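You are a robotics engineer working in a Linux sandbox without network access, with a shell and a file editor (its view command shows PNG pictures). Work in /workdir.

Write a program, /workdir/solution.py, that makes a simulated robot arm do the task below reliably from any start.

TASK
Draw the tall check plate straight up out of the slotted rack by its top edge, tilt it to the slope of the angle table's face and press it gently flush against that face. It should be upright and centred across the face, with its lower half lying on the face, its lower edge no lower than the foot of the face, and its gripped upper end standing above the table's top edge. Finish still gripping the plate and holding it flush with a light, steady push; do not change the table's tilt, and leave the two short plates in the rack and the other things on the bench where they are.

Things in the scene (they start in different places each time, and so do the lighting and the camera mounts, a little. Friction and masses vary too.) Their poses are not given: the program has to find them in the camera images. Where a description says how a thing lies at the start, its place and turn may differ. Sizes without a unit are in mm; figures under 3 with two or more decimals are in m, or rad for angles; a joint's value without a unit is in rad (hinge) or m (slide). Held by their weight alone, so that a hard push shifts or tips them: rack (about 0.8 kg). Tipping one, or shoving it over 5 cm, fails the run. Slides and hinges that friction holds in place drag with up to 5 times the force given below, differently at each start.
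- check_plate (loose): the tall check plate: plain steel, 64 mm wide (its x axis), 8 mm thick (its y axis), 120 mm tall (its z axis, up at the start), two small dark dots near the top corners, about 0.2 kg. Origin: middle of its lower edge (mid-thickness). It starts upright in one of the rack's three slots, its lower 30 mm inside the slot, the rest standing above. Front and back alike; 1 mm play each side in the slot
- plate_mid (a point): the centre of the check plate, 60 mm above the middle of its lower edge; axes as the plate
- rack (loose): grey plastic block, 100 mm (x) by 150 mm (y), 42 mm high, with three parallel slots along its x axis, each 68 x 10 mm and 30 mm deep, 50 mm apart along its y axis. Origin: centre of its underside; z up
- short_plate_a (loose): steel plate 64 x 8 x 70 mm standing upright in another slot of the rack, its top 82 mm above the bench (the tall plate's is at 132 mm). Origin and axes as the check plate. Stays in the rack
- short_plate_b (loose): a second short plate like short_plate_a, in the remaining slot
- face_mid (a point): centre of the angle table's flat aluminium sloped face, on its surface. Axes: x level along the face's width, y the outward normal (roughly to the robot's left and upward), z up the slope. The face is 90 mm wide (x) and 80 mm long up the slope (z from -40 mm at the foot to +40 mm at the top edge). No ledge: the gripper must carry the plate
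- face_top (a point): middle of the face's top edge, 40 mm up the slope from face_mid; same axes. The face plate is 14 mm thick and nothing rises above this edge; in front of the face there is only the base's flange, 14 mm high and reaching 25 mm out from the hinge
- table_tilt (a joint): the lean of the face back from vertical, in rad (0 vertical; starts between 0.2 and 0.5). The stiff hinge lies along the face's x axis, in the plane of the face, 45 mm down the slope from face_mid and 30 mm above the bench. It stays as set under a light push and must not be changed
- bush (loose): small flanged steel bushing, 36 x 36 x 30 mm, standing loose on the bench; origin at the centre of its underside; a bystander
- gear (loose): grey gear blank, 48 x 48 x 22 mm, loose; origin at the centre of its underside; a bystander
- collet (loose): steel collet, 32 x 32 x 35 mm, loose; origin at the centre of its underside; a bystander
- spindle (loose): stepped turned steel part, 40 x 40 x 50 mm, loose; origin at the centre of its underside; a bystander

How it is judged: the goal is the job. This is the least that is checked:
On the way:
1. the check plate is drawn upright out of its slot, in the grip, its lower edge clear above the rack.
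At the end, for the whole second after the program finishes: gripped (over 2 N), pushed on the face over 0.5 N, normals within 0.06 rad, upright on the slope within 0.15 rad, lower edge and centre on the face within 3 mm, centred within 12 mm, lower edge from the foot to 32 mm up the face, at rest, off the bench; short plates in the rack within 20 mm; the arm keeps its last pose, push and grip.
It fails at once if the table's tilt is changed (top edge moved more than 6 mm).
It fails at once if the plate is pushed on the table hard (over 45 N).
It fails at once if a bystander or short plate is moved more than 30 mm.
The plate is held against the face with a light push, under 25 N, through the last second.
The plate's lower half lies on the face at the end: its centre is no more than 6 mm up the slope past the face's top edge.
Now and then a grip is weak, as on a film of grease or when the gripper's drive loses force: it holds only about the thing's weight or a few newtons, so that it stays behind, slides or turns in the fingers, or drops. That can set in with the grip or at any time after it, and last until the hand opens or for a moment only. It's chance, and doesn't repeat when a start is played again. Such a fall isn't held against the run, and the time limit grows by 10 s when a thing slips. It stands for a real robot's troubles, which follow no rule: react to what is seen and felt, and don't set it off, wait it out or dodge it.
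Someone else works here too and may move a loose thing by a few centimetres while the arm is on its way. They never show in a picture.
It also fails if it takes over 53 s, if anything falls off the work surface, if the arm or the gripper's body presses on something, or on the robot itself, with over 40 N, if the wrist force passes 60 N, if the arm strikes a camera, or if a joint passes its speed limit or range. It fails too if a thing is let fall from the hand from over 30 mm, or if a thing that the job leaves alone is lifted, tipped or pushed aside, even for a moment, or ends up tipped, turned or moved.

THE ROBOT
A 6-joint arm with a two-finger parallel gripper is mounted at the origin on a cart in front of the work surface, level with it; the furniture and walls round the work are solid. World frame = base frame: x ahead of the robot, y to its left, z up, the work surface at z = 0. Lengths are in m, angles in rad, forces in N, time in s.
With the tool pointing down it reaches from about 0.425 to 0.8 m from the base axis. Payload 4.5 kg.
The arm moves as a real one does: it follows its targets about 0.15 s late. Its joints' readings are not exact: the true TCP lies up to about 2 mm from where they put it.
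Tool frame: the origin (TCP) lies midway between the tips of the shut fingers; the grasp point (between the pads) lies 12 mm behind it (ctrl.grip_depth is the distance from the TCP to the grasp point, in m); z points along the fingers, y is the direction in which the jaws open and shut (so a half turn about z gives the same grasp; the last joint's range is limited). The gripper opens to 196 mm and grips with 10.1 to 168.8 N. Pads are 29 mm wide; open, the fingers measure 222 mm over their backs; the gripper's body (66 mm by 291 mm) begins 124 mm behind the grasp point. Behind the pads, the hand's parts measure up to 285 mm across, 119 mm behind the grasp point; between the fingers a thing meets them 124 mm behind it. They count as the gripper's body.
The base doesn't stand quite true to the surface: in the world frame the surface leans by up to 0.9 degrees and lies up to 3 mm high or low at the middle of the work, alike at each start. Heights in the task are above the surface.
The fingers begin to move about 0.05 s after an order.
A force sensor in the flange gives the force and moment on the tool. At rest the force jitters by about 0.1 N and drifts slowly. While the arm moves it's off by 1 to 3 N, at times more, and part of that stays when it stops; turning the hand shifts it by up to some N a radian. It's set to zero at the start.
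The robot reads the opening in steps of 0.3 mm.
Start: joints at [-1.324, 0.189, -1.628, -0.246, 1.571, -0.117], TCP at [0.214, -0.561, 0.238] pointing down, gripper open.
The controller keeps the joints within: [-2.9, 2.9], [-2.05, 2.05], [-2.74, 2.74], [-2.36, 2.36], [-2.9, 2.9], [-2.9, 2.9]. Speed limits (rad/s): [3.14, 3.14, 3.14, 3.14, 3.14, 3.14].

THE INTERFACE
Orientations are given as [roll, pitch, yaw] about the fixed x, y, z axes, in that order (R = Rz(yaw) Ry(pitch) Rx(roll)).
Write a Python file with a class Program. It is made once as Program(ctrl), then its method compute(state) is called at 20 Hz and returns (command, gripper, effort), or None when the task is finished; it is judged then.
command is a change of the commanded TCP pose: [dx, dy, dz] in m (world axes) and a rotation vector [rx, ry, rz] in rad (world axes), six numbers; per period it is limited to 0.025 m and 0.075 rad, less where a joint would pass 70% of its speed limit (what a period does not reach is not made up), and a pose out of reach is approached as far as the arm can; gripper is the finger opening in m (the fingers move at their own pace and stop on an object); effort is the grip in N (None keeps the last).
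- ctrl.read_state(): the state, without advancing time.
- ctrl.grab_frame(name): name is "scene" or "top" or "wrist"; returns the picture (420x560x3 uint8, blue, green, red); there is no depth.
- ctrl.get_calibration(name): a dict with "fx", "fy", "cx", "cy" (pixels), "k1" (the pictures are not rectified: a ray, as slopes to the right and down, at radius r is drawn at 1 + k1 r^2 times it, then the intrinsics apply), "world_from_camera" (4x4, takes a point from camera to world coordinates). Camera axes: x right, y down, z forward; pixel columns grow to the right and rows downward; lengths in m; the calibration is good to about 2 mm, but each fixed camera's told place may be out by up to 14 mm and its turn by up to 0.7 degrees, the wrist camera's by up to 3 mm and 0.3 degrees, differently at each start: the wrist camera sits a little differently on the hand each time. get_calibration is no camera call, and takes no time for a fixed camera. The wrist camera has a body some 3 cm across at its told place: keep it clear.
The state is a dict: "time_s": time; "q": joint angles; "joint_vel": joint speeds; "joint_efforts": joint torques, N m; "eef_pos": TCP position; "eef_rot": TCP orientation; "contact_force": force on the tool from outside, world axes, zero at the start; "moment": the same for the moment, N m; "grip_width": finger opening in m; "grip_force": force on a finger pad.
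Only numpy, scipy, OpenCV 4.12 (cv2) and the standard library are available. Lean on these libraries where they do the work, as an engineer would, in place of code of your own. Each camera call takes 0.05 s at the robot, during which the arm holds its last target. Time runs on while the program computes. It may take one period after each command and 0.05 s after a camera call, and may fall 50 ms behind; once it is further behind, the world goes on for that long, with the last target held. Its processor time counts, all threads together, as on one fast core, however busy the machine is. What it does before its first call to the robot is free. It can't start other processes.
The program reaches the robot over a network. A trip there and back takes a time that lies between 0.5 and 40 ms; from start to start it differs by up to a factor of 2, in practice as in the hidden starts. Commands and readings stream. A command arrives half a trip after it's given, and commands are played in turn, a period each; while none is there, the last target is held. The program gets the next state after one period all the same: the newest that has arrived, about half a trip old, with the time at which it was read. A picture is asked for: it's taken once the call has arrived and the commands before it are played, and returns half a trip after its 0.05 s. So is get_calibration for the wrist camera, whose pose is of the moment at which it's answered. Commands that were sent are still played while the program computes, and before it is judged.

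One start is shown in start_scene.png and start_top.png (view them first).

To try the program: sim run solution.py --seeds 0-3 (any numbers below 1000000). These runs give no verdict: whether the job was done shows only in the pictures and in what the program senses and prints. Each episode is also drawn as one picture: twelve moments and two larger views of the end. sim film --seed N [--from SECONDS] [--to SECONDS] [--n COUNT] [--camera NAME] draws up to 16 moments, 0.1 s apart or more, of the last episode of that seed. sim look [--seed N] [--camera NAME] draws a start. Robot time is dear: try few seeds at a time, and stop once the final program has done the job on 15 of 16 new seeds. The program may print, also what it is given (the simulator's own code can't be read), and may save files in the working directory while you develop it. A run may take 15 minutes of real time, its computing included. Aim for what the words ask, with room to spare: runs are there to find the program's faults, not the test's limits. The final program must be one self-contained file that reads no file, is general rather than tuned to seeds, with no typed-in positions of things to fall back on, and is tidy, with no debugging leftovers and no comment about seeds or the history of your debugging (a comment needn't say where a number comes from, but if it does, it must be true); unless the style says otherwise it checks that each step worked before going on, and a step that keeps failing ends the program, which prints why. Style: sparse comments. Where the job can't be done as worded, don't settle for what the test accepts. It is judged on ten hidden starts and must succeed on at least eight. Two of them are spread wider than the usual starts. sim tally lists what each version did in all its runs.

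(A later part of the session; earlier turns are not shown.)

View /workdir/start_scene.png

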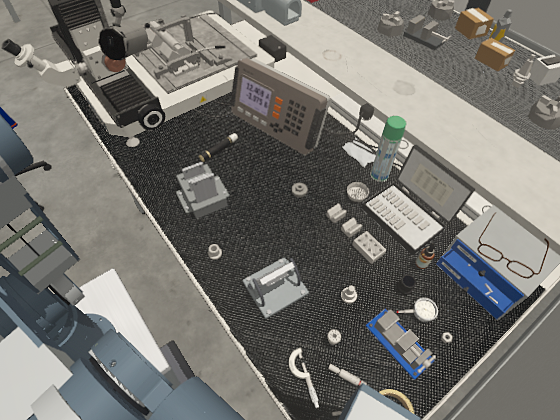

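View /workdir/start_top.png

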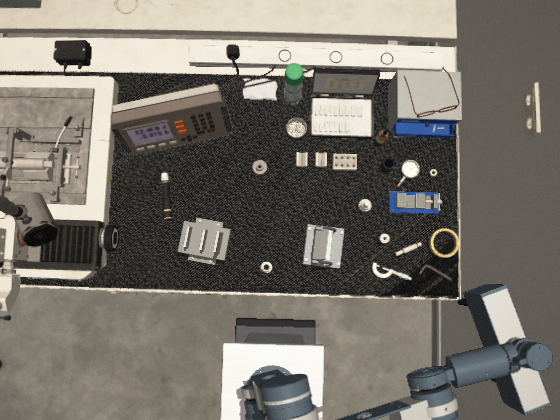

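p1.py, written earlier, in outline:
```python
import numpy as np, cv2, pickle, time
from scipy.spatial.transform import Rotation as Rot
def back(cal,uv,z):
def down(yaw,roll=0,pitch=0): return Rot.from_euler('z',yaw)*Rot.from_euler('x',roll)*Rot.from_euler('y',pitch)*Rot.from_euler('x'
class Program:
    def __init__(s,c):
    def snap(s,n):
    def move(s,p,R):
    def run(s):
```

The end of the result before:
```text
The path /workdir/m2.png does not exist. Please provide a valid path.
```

```bash
cd /workdir; cat > a.py <<'E'
import pickle,numpy as np,cv2
from p1 import *
D,L=pickle.load(open('d/539750.pk','rb'));W=[d for d in D if d[0]=='wrist']
def uv(p): return [((p[0]%880)+.5)/2-.5+60,((p[1]%580)+.5)/2-.5]
def v(p): return p[1]//580*2+p[0]//880
def tri(*ps):
    A=0;b=0
    for p in ps:
        c=W[v(p)][2];o=c['world_from_camera'][:3,3];d=back(c,uv(p),0)[0]-o;d/=np.linalg.norm(d);M=np.eye(3)-np.outer(d,d);A=A+M;b=b+M@o
    return np.linalg.solve(A,b)
B=np.array([back(W[0][2],uv(p),.012)[0] for p in [(349,209),(586,233),(558,489),(322,463)]]);print(B,np.linalg.norm(B-np.roll(B,1,0),axis=1))
c=B.mean(0)*[1,1,0];x=B[0]+B[1]-B[2]-B[3];R=Rot.from_euler('z',np.arctan2(x[1],x[0])).inv()
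for n,ps in dict(c1=[(586,233),(1503,216)],c2=[(558,489),(1480,473)],b1=[(569,257),(1478,240)],b2=[(548,458),(1458,442)],tf=[(457,207),(1279,213)],tb=[(489,210),(1306,214)],nf=[(433,434),(1259,416)],nb=[(465,437),(1287,420)],arc=[(437,199),(1290,205)],arc2=[(408,453),(1267,433)]).items():print(n,R.apply(tri(*ps)-c))
print(R.apply(back(W[0][2],[uv((396,240)),uv((377,431))],.035)-c))
B=np.array([back(W[3][2],uv(p),.042)[0] for p in [(1217,771),(1521,872),(1455,1075),(1145,971)]]);print(B,np.linalg.norm(B-np.roll(B,1,0),axis=1))
c=B.mean(0)*[1,1,0];x=B[0]+B[1]-B[2]-B[3];R=Rot.from_euler('z',np.arctan2(x[1],x[0])).inv()
for n,ps in dict(c1=[(1217,771),(334,769),(335,1448)],e1=[(1205,1031),(299,1017)],e2=[(1375,1088),(451,1069)],e3=[(1293,773),(411,1429)],e4=[(1458,828),(579,1486)],t=[(1490,853),(624,864)],t2=[(1455,1026),(603,1005)],s=[(1240,799),(383,799)]).items():print(n,R.apply(tri(*ps)-c))
for n,im,cal,st in W:
    T=np.eye(4);T[:3,:3]=Rot.from_euler('xyz',st['eef_rot']).as_matrix();T[:3,3]=st['eef_pos'];M=np.linalg.inv(T)@cal['world_from_camera'];print(M[:3,3],Rot.from_matrix(M[:3,:3]).as_euler('xyz'))
for st,p,R in L[30:80]: print(round(st['time_s'],2),(st['eef_pos']-p)*1e3,st['contact_force'],st['moment'])
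E
python3 a.py
```

View /workdir/pics/film_4_0.png

```text
[[ 0.6552 -0.1026  0.012 ]
 [ 0.6433 -0.2209  0.012 ]
 [ 0.5158 -0.2063  0.012 ]
 [ 0.5287 -0.0897  0.012 ]] [0.1272 0.1189 0.1284 0.1174]
c1 [ 0.0653 -0.0602  0.0072]
c2 [-0.0643 -0.0599  0.0038]
b1 [ 0.0508 -0.0516  0.0159]
b2 [-0.0492 -0.0515  0.0165]
tf [0.0454 0.0057 0.1061]
tb [ 0.0456 -0.0068  0.1039]
nf [-0.0434  0.0055  0.1076]
nb [-0.0435 -0.0069  0.1041]
arc [0.0536 0.0143 0.0856]
arc2 [-0.052   0.0148  0.0868]
[[ 0.0452  0.0327  0.035 ]
 [-0.045   0.0318  0.035 ]]
[[0.6195 0.1984 0.042 ]
 [0.5726 0.0573 0.042 ]
 [0.4787 0.0884 0.042 ]
 [0.5265 0.2311 0.042 ]] [0.0986 0.1486 0.0989 0.1505]
c1 [0.0489 0.0744 0.0408]
e1 [-0.0697  0.044   0.0056]
e2 [-0.0694 -0.0461  0.0041]
e3 [0.068  0.0449 0.0073]
e4 [ 0.0685 -0.0433  0.0085]
t [ 0.0319 -0.0461  0.1292]
t2 [-0.0311 -0.0532  0.1334]
s [0.0316 0.0535 0.0789]
[ 0.0698 -0.0025 -0.2456] [-0.197   0.0002  1.5704]
[ 0.0697 -0.0024 -0.2456] [-0.197   0.0001  1.5706]
[ 0.0698 -0.0025 -0.2456] [-0.197   0.0003  1.5704]
[ 0.0698 -0.0023 -0.2456] [-0.1969  0.0001  1.5706]
[ 0.0699 -0.0025 -0.2455] [-0.1972  0.0003  1.5705]
1.62 [-27.6667 -38.9256   7.1532] [ 0.1179  1.1049 -0.9223] [0.1321 0.3767 0.0082]
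1.68 [-26.0448 -36.5919   6.8431] [ 0.2825  1.9523 -0.1172] [0.1344 0.3987 0.0107]
1.73 [-24.2538 -34.0307   6.4952] [ 0.3384  1.0861 -0.7468] [0.1353 0.3975 0.0116]
1.77 [-22.3094 -31.2555   6.1104] [0.0163 1.6545 0.2118] [0.1334 0.4094 0.0145]
1.82 [-20.2187 -28.2831   5.6971] [ 0.7437  2.2974 -0.4316] [0.1348 0.431  0.0161]
1.88 [-17.9999 -25.1347   5.2501] [0.143  1.5334 0.6924] [0.1333 0.4355 0.029 ]
1.93 [-15.7171 -21.8037   4.7094] [-0.694   2.0672  0.4101] [0.1254 0.4152 0.0214]
1.98 [-13.5508 -18.2157   3.8513] [-0.3998  2.6659 -0.6844] [0.1374 0.4469 0.0299]
2.02 [-11.282  -14.5424   2.9811] [-0.1078  2.9812 -0.3628] [0.1415 0.4777 0.03  ]
2.08 [ -8.6841 -10.9504   2.3599] [ 0.1977  2.6158 -0.6995] [0.1353 0.4537 0.0341]
2.12 [-5.894  -7.393   1.8541] [0.0191 2.5657 0.098 ] [0.118  0.4465 0.0295]
2.17 [-3.5346 -4.4434  1.4321] [0.3159 2.7273 0.1726] [0.1116 0.4554 0.0215]
2.23 [-2.0371 -2.6145  1.1467] [-0.383   2.368   0.1367] [0.0712 0.4797 0.0095]
2.27 [-1.158  -1.5992  0.9867] [-0.5515  1.8667  0.2706] [ 0.0309  0.5077 -0.0005]
2.33 [-0.654  -1.076   0.9066] [-0.7614  1.6018  0.4591] [ 0.0156  0.5234 -0.0046]
2.38 [-0.3665 -0.8231  0.8734] [-0.8028  1.723   0.1822] [-0.0023  0.5368 -0.004 ]
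2.42 [-0.2025 -0.7013  0.8536] [-0.5163  1.8948  0.4211] [-0.0123  0.5296 -0.0139]
2.48 [-0.1039 -0.6382  0.8442] [-0.7683  1.2622  0.3885] [-0.0095  0.5389 -0.0116]
2.52 [-0.043  -0.602   0.8324] [-0.8642  1.4887  0.1675] [-0.0076  0.5422 -0.0131]
2.58 [-0.0067 -0.5742  0.8188] [-0.6134  1.586   0.4259] [-0.0106  0.5418 -0.0134]
2.62 [ 0.0214 -0.5497  0.8097] [-0.992   1.3605  0.5368] [-0.0141  0.5419 -0.0169]
2.82 [0.1629 0.3995 0.6145] [-0.786   1.1282 -0.0079] [-0.0098  0.5703 -0.0161]
2.87 [0.7018 3.0457 0.3658] [-1.0217  2.8636  0.2876] [0.1215 0.5308 0.022 ]
2.92 [ 1.2627  6.7992 -0.1731] [-0.3445  4.2191  0.2259] [0.2025 0.5334 0.038 ]
2.97 [ 1.6314 10.9183 -1.099 ] [-0.6123  4.2781  0.2428] [0.1967 0.5464 0.052 ]
3.02 [ 1.9964 14.8766 -2.0775] [-0.3788  4.5727 -0.1521] [0.1435 0.5468 0.0546]
3.07 [ 2.4064 18.3531 -2.9574] [-0.5118  4.8266  0.2858] [0.0522 0.5423 0.045 ]
3.12 [ 2.7851 21.1166 -3.7359] [-0.0509  4.5483  0.5582] [-0.0862  0.5327  0.0344]
3.17 [ 3.0831 22.989  -4.3668] [0.0722 3.7772 0.685 ] [-0.2503  0.5185  0.0211]
3.22 [ 3.2738 23.8588 -4.7806] [-0.3227  1.7801  0.4837] [-0.4482  0.5099  0.0121]
3.27 [ 3.3333 23.6693 -4.9279] [-0.5661  1.6942  0.6905] [-0.6493  0.5063 -0.0052]
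3.32 [ 3.25   22.4189 -4.7813] [0.1337 0.5726 0.9999] [-0.8446  0.5105 -0.0159]
3.37 [ 3.0119 20.162  -4.3551] [-0.2947  0.1069  0.8799] [-1.0418  0.5114 -0.0288]
3.42 [ 2.6293 17.0175 -3.6874] [-0.2497 -0.4694  0.5039] [-1.2024  0.5231 -0.0369]
3.47 [ 2.117  13.133  -2.8406] [-1.0406 -1.0029  0.7225] [-1.3695  0.5355 -0.0529]
3.52 [ 1.5093  8.6876 -1.8809] [ 0.4282 -0.7301  0.6169] [-1.4851  0.5443 -0.0576]
3.57 [ 0.9455  4.7636 -1.0292] [-0.6262 -0.8754  0.2206] [-1.5454  0.5564 -0.0504]
3.62 [ 0.5841  2.261  -0.4328] [-0.7775 -1.0146  0.4735] [-1.5223  0.564  -0.0348]
3.67 [0.4303 0.8639 0.0091] [-0.3819 -0.3092  0.5734] [-1.4764  0.5541 -0.0304]
3.72 [0.3854 0.2106 0.3394] [-0.7413  0.3298  0.4343] [-1.4272  0.5442 -0.0125]
3.77 [ 0.3648 -0.0304  0.5649] [-0.8829  1.1476  0.6066] [-1.4051  0.5356 -0.0123]
3.82 [ 0.3434 -0.0984  0.7056] [-0.6851  1.3211  0.7876] [-1.3909  0.5361 -0.011 ]
3.87 [ 0.3195 -0.114   0.7897] [-0.3429  1.1804  0.9431] [-1.3836  0.5457 -0.0101]
3.92 [ 0.2962 -0.1286  0.8402] [-0.8189  1.4406  0.6442] [-1.3891  0.5354 -0.0073]
3.97 [ 0.2709 -0.1501  0.859 ] [-0.7253  1.22    0.8328] [-1.3815  0.5307 -0.0054]
4.02 [ 0.2447 -0.1812  0.8621] [-0.8333  1.4199  0.3215] [-1.3829  0.5341 -0.0057]
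4.2 [ 0.2475 -1.2876  0.7942] [-0.719   1.1581  0.7393] [-1.4058  0.5589 -0.0038]
4.25 [ 0.4855 -4.2096  0.673 ] [-0.003   0.8723  1.2832] [-1.3788  0.4836 -0.0362]
4.3 [ 0.8023 -8.3558  0.2587] [ 0.2194 -0.8033  0.3109] [-1.5521  0.531  -0.0452]
4.35 [  1.1662 -13.1271  -0.0916] [-0.1608 -1.0685  0.0395] [-1.5777  0.542  -0.0492]
```

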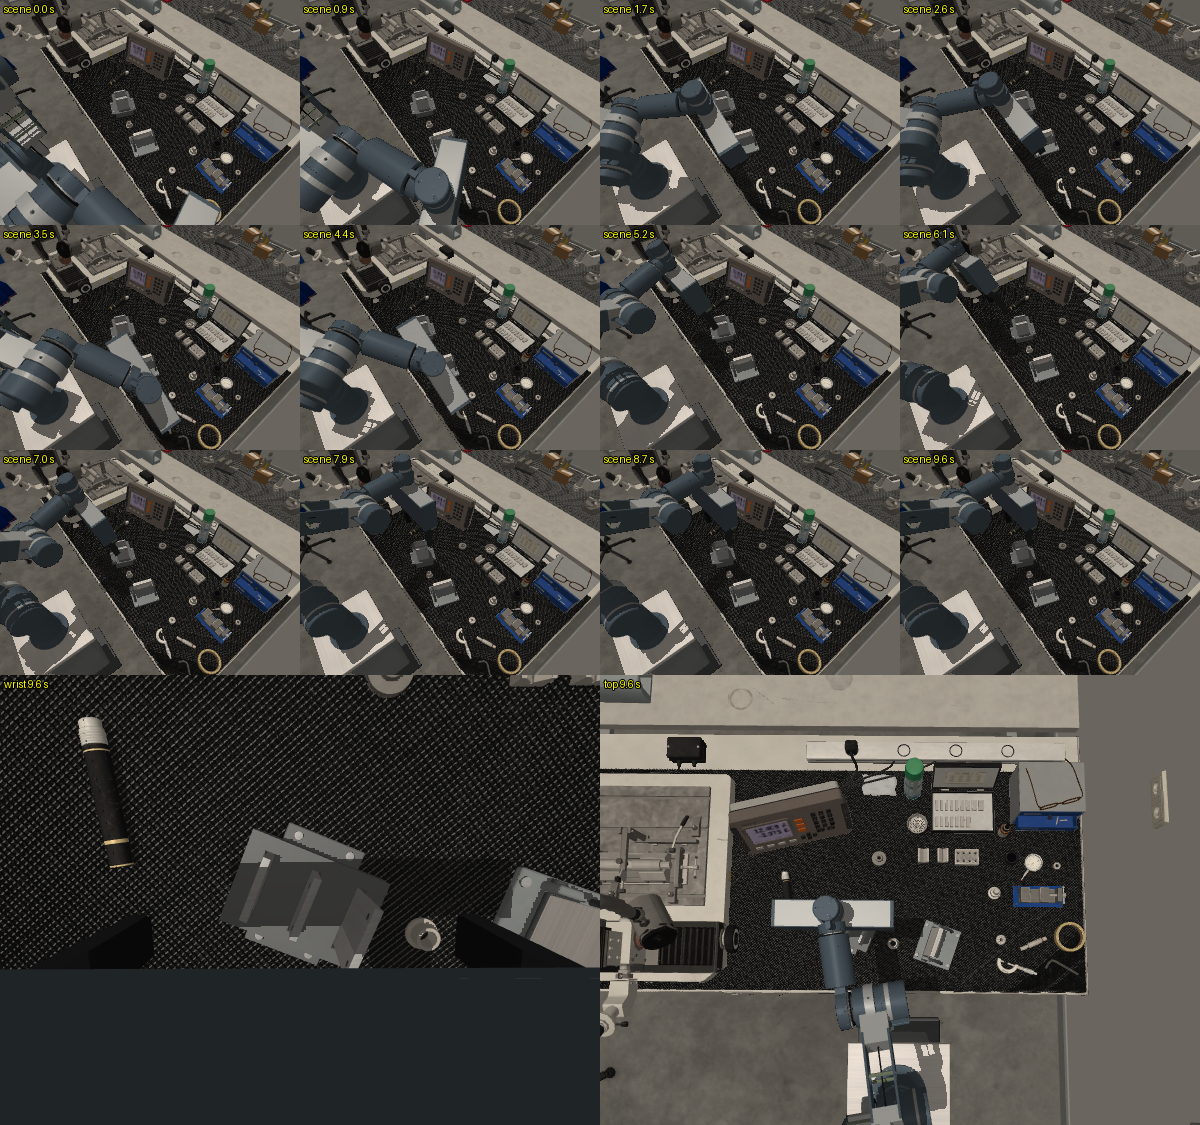

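```bash
cd /workdir; cat > vis.py <<'E'
"""Draw the tall check plate from its rack and hold it flush on the angle table."""
from collections import namedtuple

import cv2
import numpy as np
from scipy.ndimage import map_coordinates
from scipy.optimize import least_squares
from scipy.spatial.transform import Rotation as Rot

cv2.setNumThreads(1)

PLATE_W, PLATE_T, PLATE_H, SHORT_H = 0.064, 0.008, 0.120, 0.070
RACK_H, SLOT_FLOOR, SLOTS = 0.042, 0.012, (-0.05, 0.0, 0.05)
HINGE = np.array([0.0, 0.035, 0.030])  # from the centre of the table's underside
FACE_FOOT, FACE_TOP = 0.005, 0.085  # up the slope from the hinge
WRIST_ROWS = 278  # the gripper's body hides the rest of the wrist picture
X, Y, Z = np.eye(3)


class Pose(namedtuple("Pose", "p R")):
    def at(self, local):
        return self.p + self.R.apply(local)

    def local(self, world):
        return self.R.apply(world - self.p, inverse=True)

    def then(self, shift=(0, 0, 0), turn=(0, 0, 0)):
        return Pose(self.at(shift), self.R * Rot.from_rotvec(turn))

    def moved(self, shift):
        return Pose(self.p + shift, self.R)


Box = namedtuple("Box", "pose size")  # pose: the centre of its underside


def standing(v):
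    """Pose from [x, y, z, roll, pitch, yaw, ...]."""
    return Pose(np.array(v[:3]), Rot.from_euler("xyz", v[3:6]))


def hinge_pose(v):
    return standing(v).then(HINGE, v[6] * X)


def table_boxes(v):
    """v: pose of the base, then the tilt."""
    return [Box(standing(v), (0.130, 0.120, 0.014)),
            Box(hinge_pose(v).then((0, -0.007, FACE_FOOT)), (0.090, 0.014, FACE_TOP - FACE_FOOT))]


def rack_boxes(v, tall=None):
    """v: pose of the rack, then the tall plate's play in x and y. The tall plate comes last."""
    rack = standing(v)
    boxes = [Box(rack, (0.100, 0.150, RACK_H)), Box(rack, (0.138, 0.090, 0.006))]
    if tall is not None:
        boxes += [Box(rack.then((0, y, SLOT_FLOOR)), (PLATE_W, PLATE_T, SHORT_H))
                  for y in SLOTS if y != tall]
        boxes.append(Box(rack.then((v[6], tall + v[7], SLOT_FLOOR)), (PLATE_W, PLATE_T, PLATE_H)))
    return boxes


def hidden_by(box, points, eye):
    half = np.array(box.size) / 2
    start = box.pose.local(points) - half * Z
    ray = box.pose.local(eye) - half * Z - start + 1e-12
    a, b = (half - 3e-4 - start) / ray, (3e-4 - half - start) / ray
    return np.maximum(np.minimum(a, b).max(1), 0) < np.maximum(a, b).min(1)


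def edge_samples(size, spacing):
    points, tangents = [], []
    for axis in range(3):
        n = max(int(size[axis] / spacing), 2)
        for a in (-0.5, 0.5):
            for b in (-0.5, 0.5):
                unit = np.c_[(np.arange(n) + 1) / (n + 1) - 0.5, np.full(n, a), np.full(n, b)]
                points.append((np.roll(unit, axis, 1) + Z / 2) * size)
                tangents.append(np.tile(np.eye(3)[axis], (n, 1)))
    return np.vstack(points), np.vstack(tangents)


class View:
    """A calibrated picture against which box models are matched by their edges."""

    def __init__(self, image, cal, rows=None, occluders=()):
        self.cal, self.occluders = cal, list(occluders)
        frame = np.asarray(cal["world_from_camera"])
        self.eye, self.axes = frame[:3, 3], frame[:3, :3]
        self.limit = np.array([image.shape[1], rows or image.shape[0]])
        self.grey = cv2.cvtColor(image, cv2.COLOR_BGR2GRAY)
        # The opening removes the mat's bright weave; the root evens out light and shade.
        plain = cv2.morphologyEx(self.grey, cv2.MORPH_OPEN, np.ones((5, 5), np.uint8))
        self.tone = np.sqrt(plain.astype(np.float32))
        self.fine, self.coarse = self._gradient(0.9), self._gradient(2.0)

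    def _gradient(self, sigma):
        rows, cols = np.gradient(cv2.GaussianBlur(self.tone, (0, 0), sigma))
        return np.dstack([cols, rows]) * sigma

    def project(self, points):
        c, cam = self.cal, (points - self.eye) @ self.axes
        ray = cam[..., :2] / cam[..., 2:]
        ray *= 1 + c["k1"] * np.minimum((ray ** 2).sum(-1, keepdims=True), 1.5)
        return ray * (c["fx"], c["fy"]) + (c["cx"], c["cy"])

    def inside(self, uv):
        return ((uv > 2) & (uv < self.limit - 3)).all(-1)

    def edges(self, boxes, spacing=0.004):
        """Visible edge points, per box in its own frame, and their normals in the picture."""
        samples = [edge_samples(box.size, spacing) for box in boxes]
        points = placed(boxes, [p for p, _ in samples])
        tangents = np.vstack([box.pose.R.apply(t) for box, (_, t) in zip(boxes, samples)])
        uv = self.project(points)
        along = self.project(points + 1e-3 * tangents) - uv
        length = np.linalg.norm(along, axis=1)
        seen = self.inside(uv) & (length > 0.25 * length.max())
        for box in boxes + self.occluders:
            seen &= ~hidden_by(box, points, self.eye)
        parts = np.split(seen, np.cumsum([len(p) for p, _ in samples])[:-1])
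        normals = along[seen, ::-1] * (1, -1) / length[seen, None]
        return [p[keep] for (p, _), keep in zip(samples, parts)], normals

    def strength(self, gradient, uv, normals):
        grid = uv.astype(np.float32).reshape(-1, uv.shape[-2], 2)
        g = cv2.remap(gradient, grid, None, cv2.INTER_LINEAR).reshape(uv.shape)
        across = np.abs(g[..., 0] * normals[..., 0] + g[..., 1] * normals[..., 1])
        along = np.abs(g[..., 0] * normals[..., 1] - g[..., 1] * normals[..., 0])
        return np.maximum(across - along, 0) * self.inside(uv)

    def scores(self, boxes, shifts=np.zeros((1, 3)), spacing=0.004):
        """Edge agreement, 0 to 1, of the model at each shift."""
        local, normals = self.edges(boxes, spacing)
        if len(normals) < 10:
            return np.zeros(len(shifts))
        s = self.strength(self.coarse, self.project(placed(boxes, local) + shifts[:, None]), normals)
        return (s / (s + 0.4)).mean(1)

    def match(self, boxes, reach):
        """For each model edge point, the picture's edge within reach pixels and its weight."""
        local, normals = self.edges(boxes)
        uv = self.project(placed(boxes, local))
        if not len(uv):
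            return local, normals, uv, np.zeros(0)
        steps = np.arange(-reach, reach + 0.1, 0.5)
        s = self.strength(self.fine, uv + steps[:, None, None] * normals, normals)
        peaks = s[1:-1] * (s[1:-1] >= s[:-2]) * (s[1:-1] > s[2:])
        best = (np.sqrt(peaks) * np.exp(-(steps[1:-1, None] / reach) ** 2)).argmax(0)
        near = s ** 2 * (np.abs(steps[:, None] - steps[best + 1]) <= 1.5) + 1e-12
        offset = steps @ near / near.sum(0)
        weight = np.clip(peaks[best, np.arange(len(uv))] / 0.2 - 0.2, 0, 1)
        return local, normals, uv + offset[:, None] * normals, weight

    def support(self, boxes):
        """Share of the model's visible edges that the picture confirms."""
        weight = self.match(boxes, 2)[3]
        return float((weight > 0.2).mean()) if len(weight) > 20 else 0.0


def placed(boxes, local):
    return np.vstack([box.pose.p + p @ box.pose.R.as_matrix().T for box, p in zip(boxes, local)])


def search(view, model, guess, reach, turn):
    """Best place and yaw of a model on a grid round the guess."""
    line = np.arange(-reach, reach + 1e-6, 0.003)
    shifts = np.stack(np.meshgrid(line, line, [0.0]), -1).reshape(-1, 3)
    found = []
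    for yaw in np.arange(-turn, turn + 1e-6, 0.04):
        v = guess.copy()
        v[5] += yaw
        scores = view.scores(model(v), shifts, 0.009)
        v[:3] += shifts[scores.argmax()]
        found.append((scores.max(), v))
    return max(found, key=lambda f: f[0])[1]


def refine(views, model, guess, prior, spread):
    """Robust edge fit of the model's parameters, held to the prior by its spread."""
    v = guess
    for reach in (6, 4, 3):
        matches = [view.match(model(v), reach) for view in views]

        def residuals(u):
            boxes = model(u)
            misses = [((view.project(placed(boxes, local)) - uv) * normals).sum(1) * weight
                      for view, (local, normals, uv, weight) in zip(views, matches)]
            return np.concatenate(misses + 16 * [0.5 * (u - prior) / spread])

        v = least_squares(residuals, v, loss="cauchy", f_scale=reach / 5, x_scale="jac", max_nfev=8).x
    return v


def fit_table(views, guess):
    v = search(views[0], lambda u: table_boxes(u)[:1], guess, 0.045, 0.16)
    options = [np.r_[v[:3] + standing(v).R.apply(dy * Y), v[3:6], tilt]
               for tilt in np.arange(0.1, 0.62, 0.025) for dy in (-0.003, 0, 0.003)]
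    v = max(options, key=lambda u: sum(view.scores(table_boxes(u))[0] for view in views))
    prior = v * (1, 1, 0, 0, 0, 1, 1)
    v = refine(views, table_boxes, v, prior, (1, 1, 0.01, 0.01, 0.01, 1, 1))
    return v, min(view.support(table_boxes(v)) for view in views)


def fit_rack(view, guess, tall):
    def model(u):
        return rack_boxes(u, tall)

    prior = guess * (1, 1, 1, 0, 0, 1, 0, 0)
    v = refine([view], model, guess, prior, (1, 1, 0.004, 0.01, 0.01, 1, 0.001, 0.001))
    return v, view.support(model(v))


def find_rack(view, guess):
    v = search(view, rack_boxes, guess, 0.075, 0.32)
    fits = [(*fit_rack(view, v, tall), tall) for tall in SLOTS]
    return max(fits, key=lambda fit: fit[1])


def survey(view):
    """Rough poses of the rack and the table, from their outlines on the dark mat."""
    cell, half = 0.004, 30
    xs, ys = np.arange(0.22, 0.95, cell), np.arange(-0.6, 0.62, cell)
    ground = np.stack(np.meshgrid(xs, ys, [0.03], indexing="ij"), -1)[:, :, 0]
    plan = cv2.remap(cv2.medianBlur(view.grey, 3), view.project(ground).astype(np.float32),
                     None, cv2.INTER_LINEAR)
    mat = np.percentile(plan[half:-half, half:-half], 35)
    bright = np.clip((plan / mat - 1.3) / 0.6, 0, 1).astype(np.float32)
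    gx, gy = np.mgrid[-half:half + 1, -half:half + 1] * cell

    def candidates(boxes, turn):
        yaws, maps = np.arange(-turn, turn, 0.06), []
        for yaw in yaws:
            x, y = gx * np.cos(yaw) + gy * np.sin(yaw), gy * np.cos(yaw) - gx * np.sin(yaw)
            out = np.min([np.maximum(abs(x) - b.size[0] / 2, abs(y) - b.size[1] / 2) for b in boxes], 0)
            body, rim, ring = out < 0, (out < 0) & (out > -0.012), (out > 0) & (out < 0.012)
            kernel = 0.4 * body / body.sum() + 0.6 * rim / rim.sum() - ring / ring.sum()
            maps.append(cv2.matchTemplate(bright, kernel.astype(np.float32), cv2.TM_CCORR))
        best, which = np.max(maps, 0), np.argmax(maps, 0)
        for _ in range(3):
            _, score, _, (j, i) = cv2.minMaxLoc(best)
            yield score, np.array([xs[i + half], ys[j + half], 0, 0, 0, yaws[which[i, j]]])
            cv2.circle(best, (j, i), 25, -1.0, -1)

    racks = list(candidates(rack_boxes(np.zeros(8)), np.pi / 2))
    tables = list(candidates(table_boxes(np.zeros(7))[:1], 0.8))
    pairs = [(r, t) for r in racks for t in tables if np.linalg.norm(r[1][:2] - t[1][:2]) > 0.1]
    rack, table = max(pairs, key=lambda pair: pair[0][0] + pair[1][0])
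    return np.r_[rack[1], 0, 0], np.r_[table[1], 0], min(rack[0], table[0])
E
cat > dbg.py <<'E'
from vis import *
import pickle,time
np.set_printoptions(precision=4,suppress=True,linewidth=170)
def draw(im,view,boxes,k=2):
    o=cv2.resize(im,None,fx=k,fy=k,interpolation=cv2.INTER_CUBIC)
    for u in view.project(placed(boxes,view.edges(boxes)[0])): cv2.circle(o,tuple(np.round((u+.5)*k-.5).astype(int).tolist()),1,(0,0,255),-1)
    return o[:290*k,100*k:460*k]
E
cat > a.py <<'E'
from dbg import *
D,L=pickle.load(open('d/539750.pk','rb'));W=[d for d in D if d[0]=='wrist']
for i in range(1,7): print(survey(View(cv2.imread(f'pics/look_{i}.png'),D[0][2])))
t=time.time();r,tb,s=survey(View(*D[0][1:3]));print(r,tb,s,time.time()-t)
V=[View(w[1],w[2],278) for w in W];o=[]
t=time.time();v,s=fit_table(V[:2],tb);print(v,s,time.time()-t)
print(fit_table(V[:1],tb))
o=[draw(W[i][1],V[i],table_boxes(v)) for i in (0,1)]
for i in (2,3,4):
    t=time.time();v,s,tall=find_rack(V[i],r);print(v,s,tall,time.time()-t,[fit_rack(V[i],v,k)[1] for k in SLOTS],rack_boxes(v,tall)[-1].pose.at(.1*Z));o.append(draw(W[i][1],V[i],rack_boxes(v,tall)))
o.append(o[0]*0);cv2.imwrite('m.png',np.vstack([np.hstack(o[:3]),np.hstack(o[3:])]))
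E
python3 a.py
```

View /workdir/m.png

```text
(array([ 0.504 ,  0.152 ,  0.    ,  0.    ,  0.    , -0.4308,  0.    ,  0.    ]), array([ 0.444, -0.124,  0.   ,  0.   ,  0.   , -0.38 ,  0.   ]), 0.7374144792556763)
(array([0.48  , 0.332 , 0.    , 0.    , 0.    , 0.3492, 0.    , 0.    ]), array([ 0.612, -0.144,  0.   ,  0.   ,  0.   , -0.2  ,  0.   ]), 0.6837384700775146)
(array([ 0.564 ,  0.152 ,  0.    ,  0.    ,  0.    , -0.3108,  0.    ,  0.    ]), array([ 0.6  , -0.148,  0.   ,  0.   ,  0.   , -0.14 ,  0.   ]), 0.7822047472000122)
(array([0.58  , 0.16  , 0.    , 0.    , 0.    , 0.0492, 0.    , 0.    ]), array([ 0.512, -0.12 ,  0.   ,  0.   ,  0.   , -0.38 ,  0.   ]), 0.730013370513916)
(array([ 0.52  ,  0.14  ,  0.    ,  0.    ,  0.    , -0.3108,  0.    ,  0.    ]), array([ 0.556, -0.068,  0.   ,  0.   ,  0.   ,  0.16 ,  0.   ]), 0.7132514715194702)
(array([ 0.564 ,  0.168 ,  0.    ,  0.    ,  0.    , -0.1908,  0.    ,  0.    ]), array([ 0.496, -0.004,  0.   ,  0.   ,  0.   ,  0.04 ,  0.   ]), 0.7837148308753967)
[ 0.564   0.152   0.      0.      0.     -0.3108  0.      0.    ] [ 0.6   -0.148  0.     0.     0.    -0.14   0.   ] 0.7829232215881348 0.05138731002807617
[ 0.5861 -0.1544 -0.005   0.0541  0.0032 -0.1056  0.2729] 0.7741935483870968 0.19879722595214844
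(array([ 0.5862, -0.1548, -0.0057,  0.0036,  0.0054, -0.1089,  0.3432]), 0.9755102040816327)
[ 0.5482  0.144   0.0003 -0.004   0.0044 -0.3261 -0.0001  0.0004] 0.8669527896995708 -0.05 0.5718300342559814 [0.8669527896995708, 0.6974789915966386, 0.6869565217391305] [0.5328 0.0973 0.1125]
[ 0.549   0.1443  0.0007  0.0016  0.0009 -0.3262  0.0001  0.0006] 0.8576388888888888 -0.05 0.4807162284851074 [0.8576388888888888, 0.7062937062937062, 0.6643835616438356] [0.5333 0.0973 0.1126]
[ 0.5493  0.144   0.0016 -0.0012  0.0018 -0.3239  0.0001  0.0002] 0.85 -0.05 0.47422027587890625 [0.8557046979865772, 0.6721854304635762, 0.6870967741935484] [0.5337 0.0969 0.1136]
```

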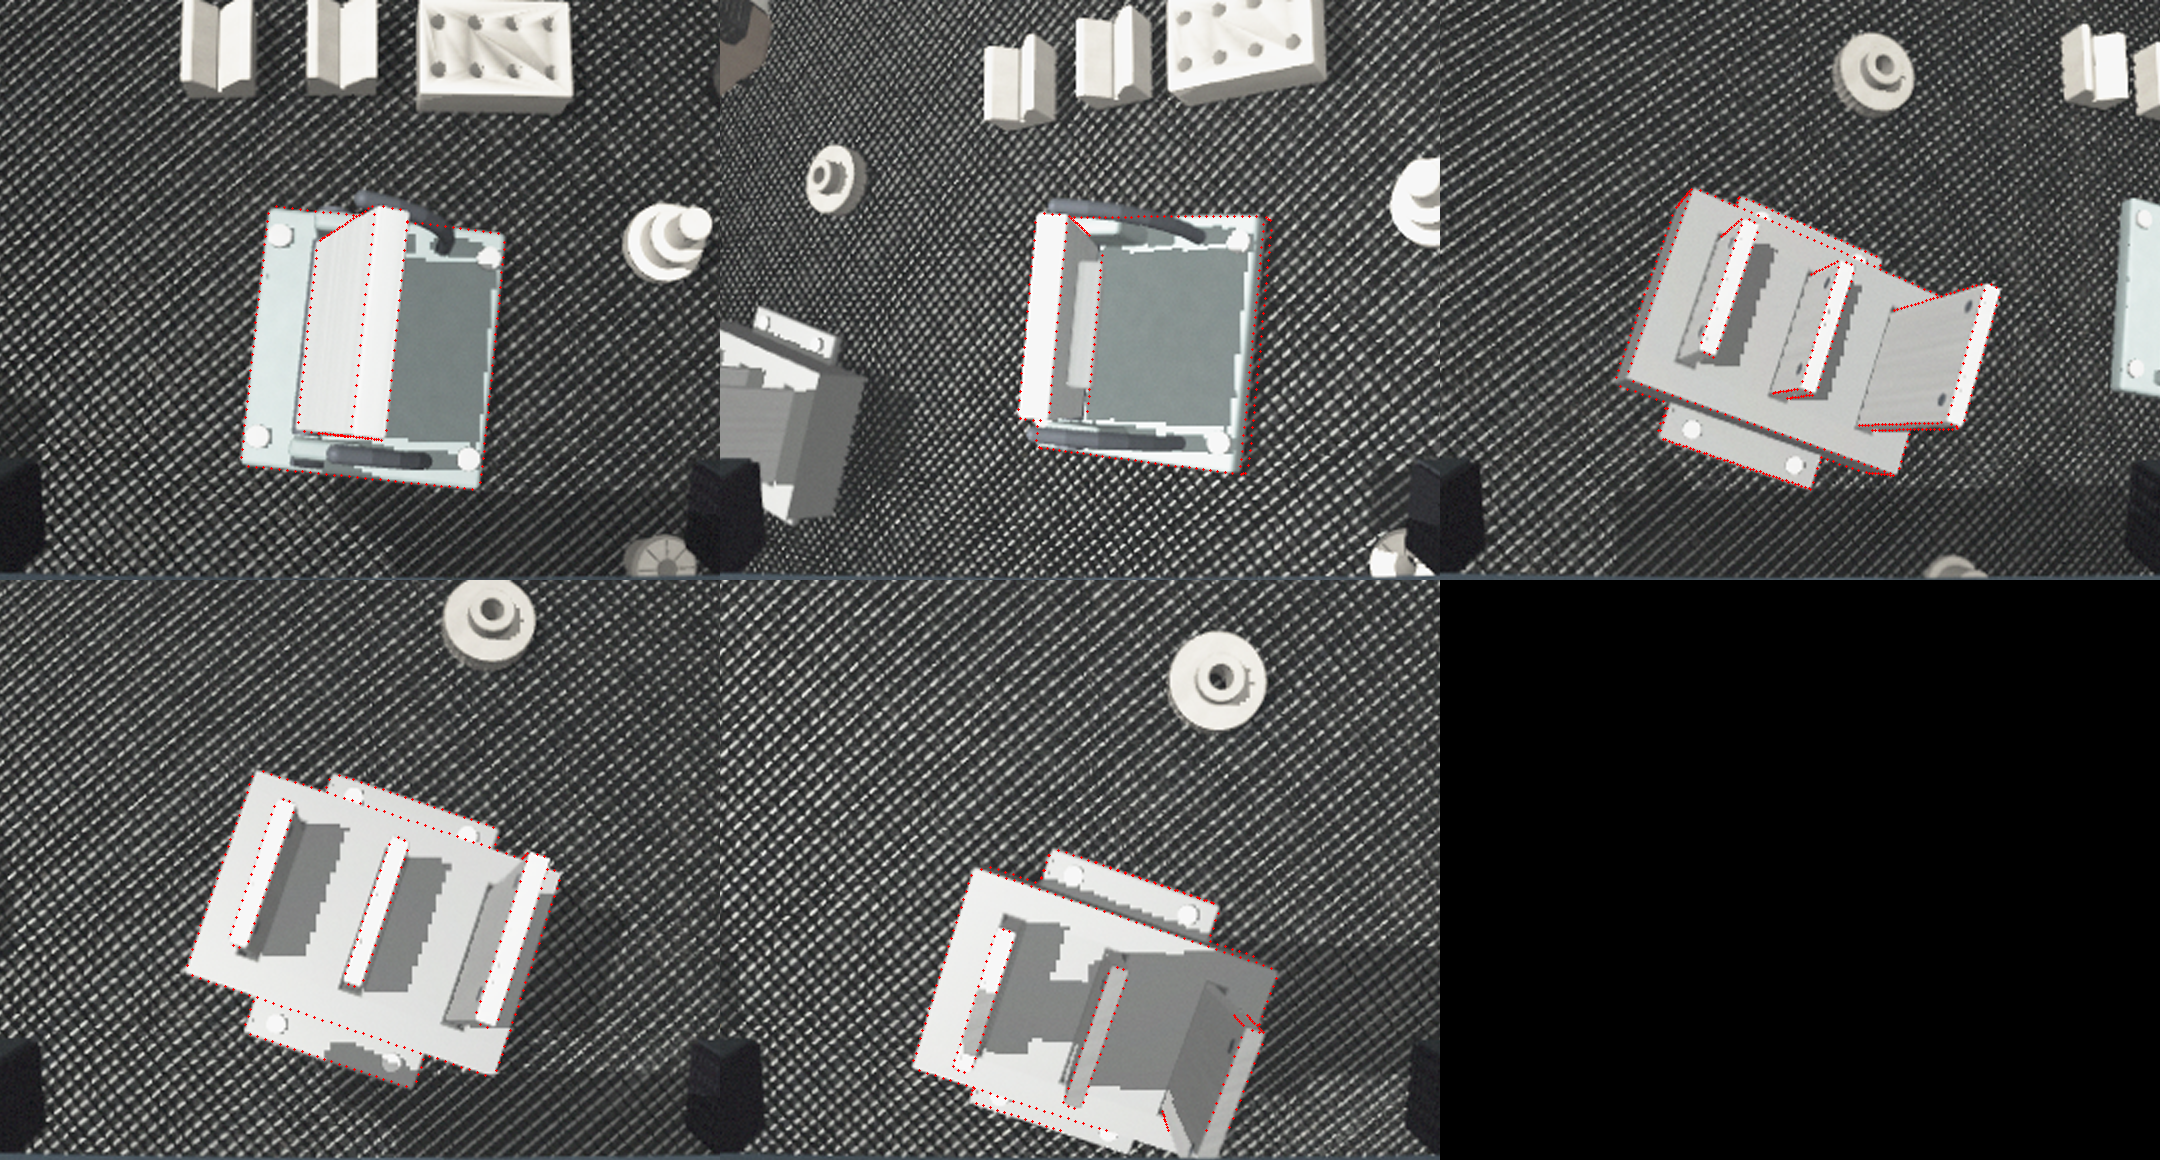

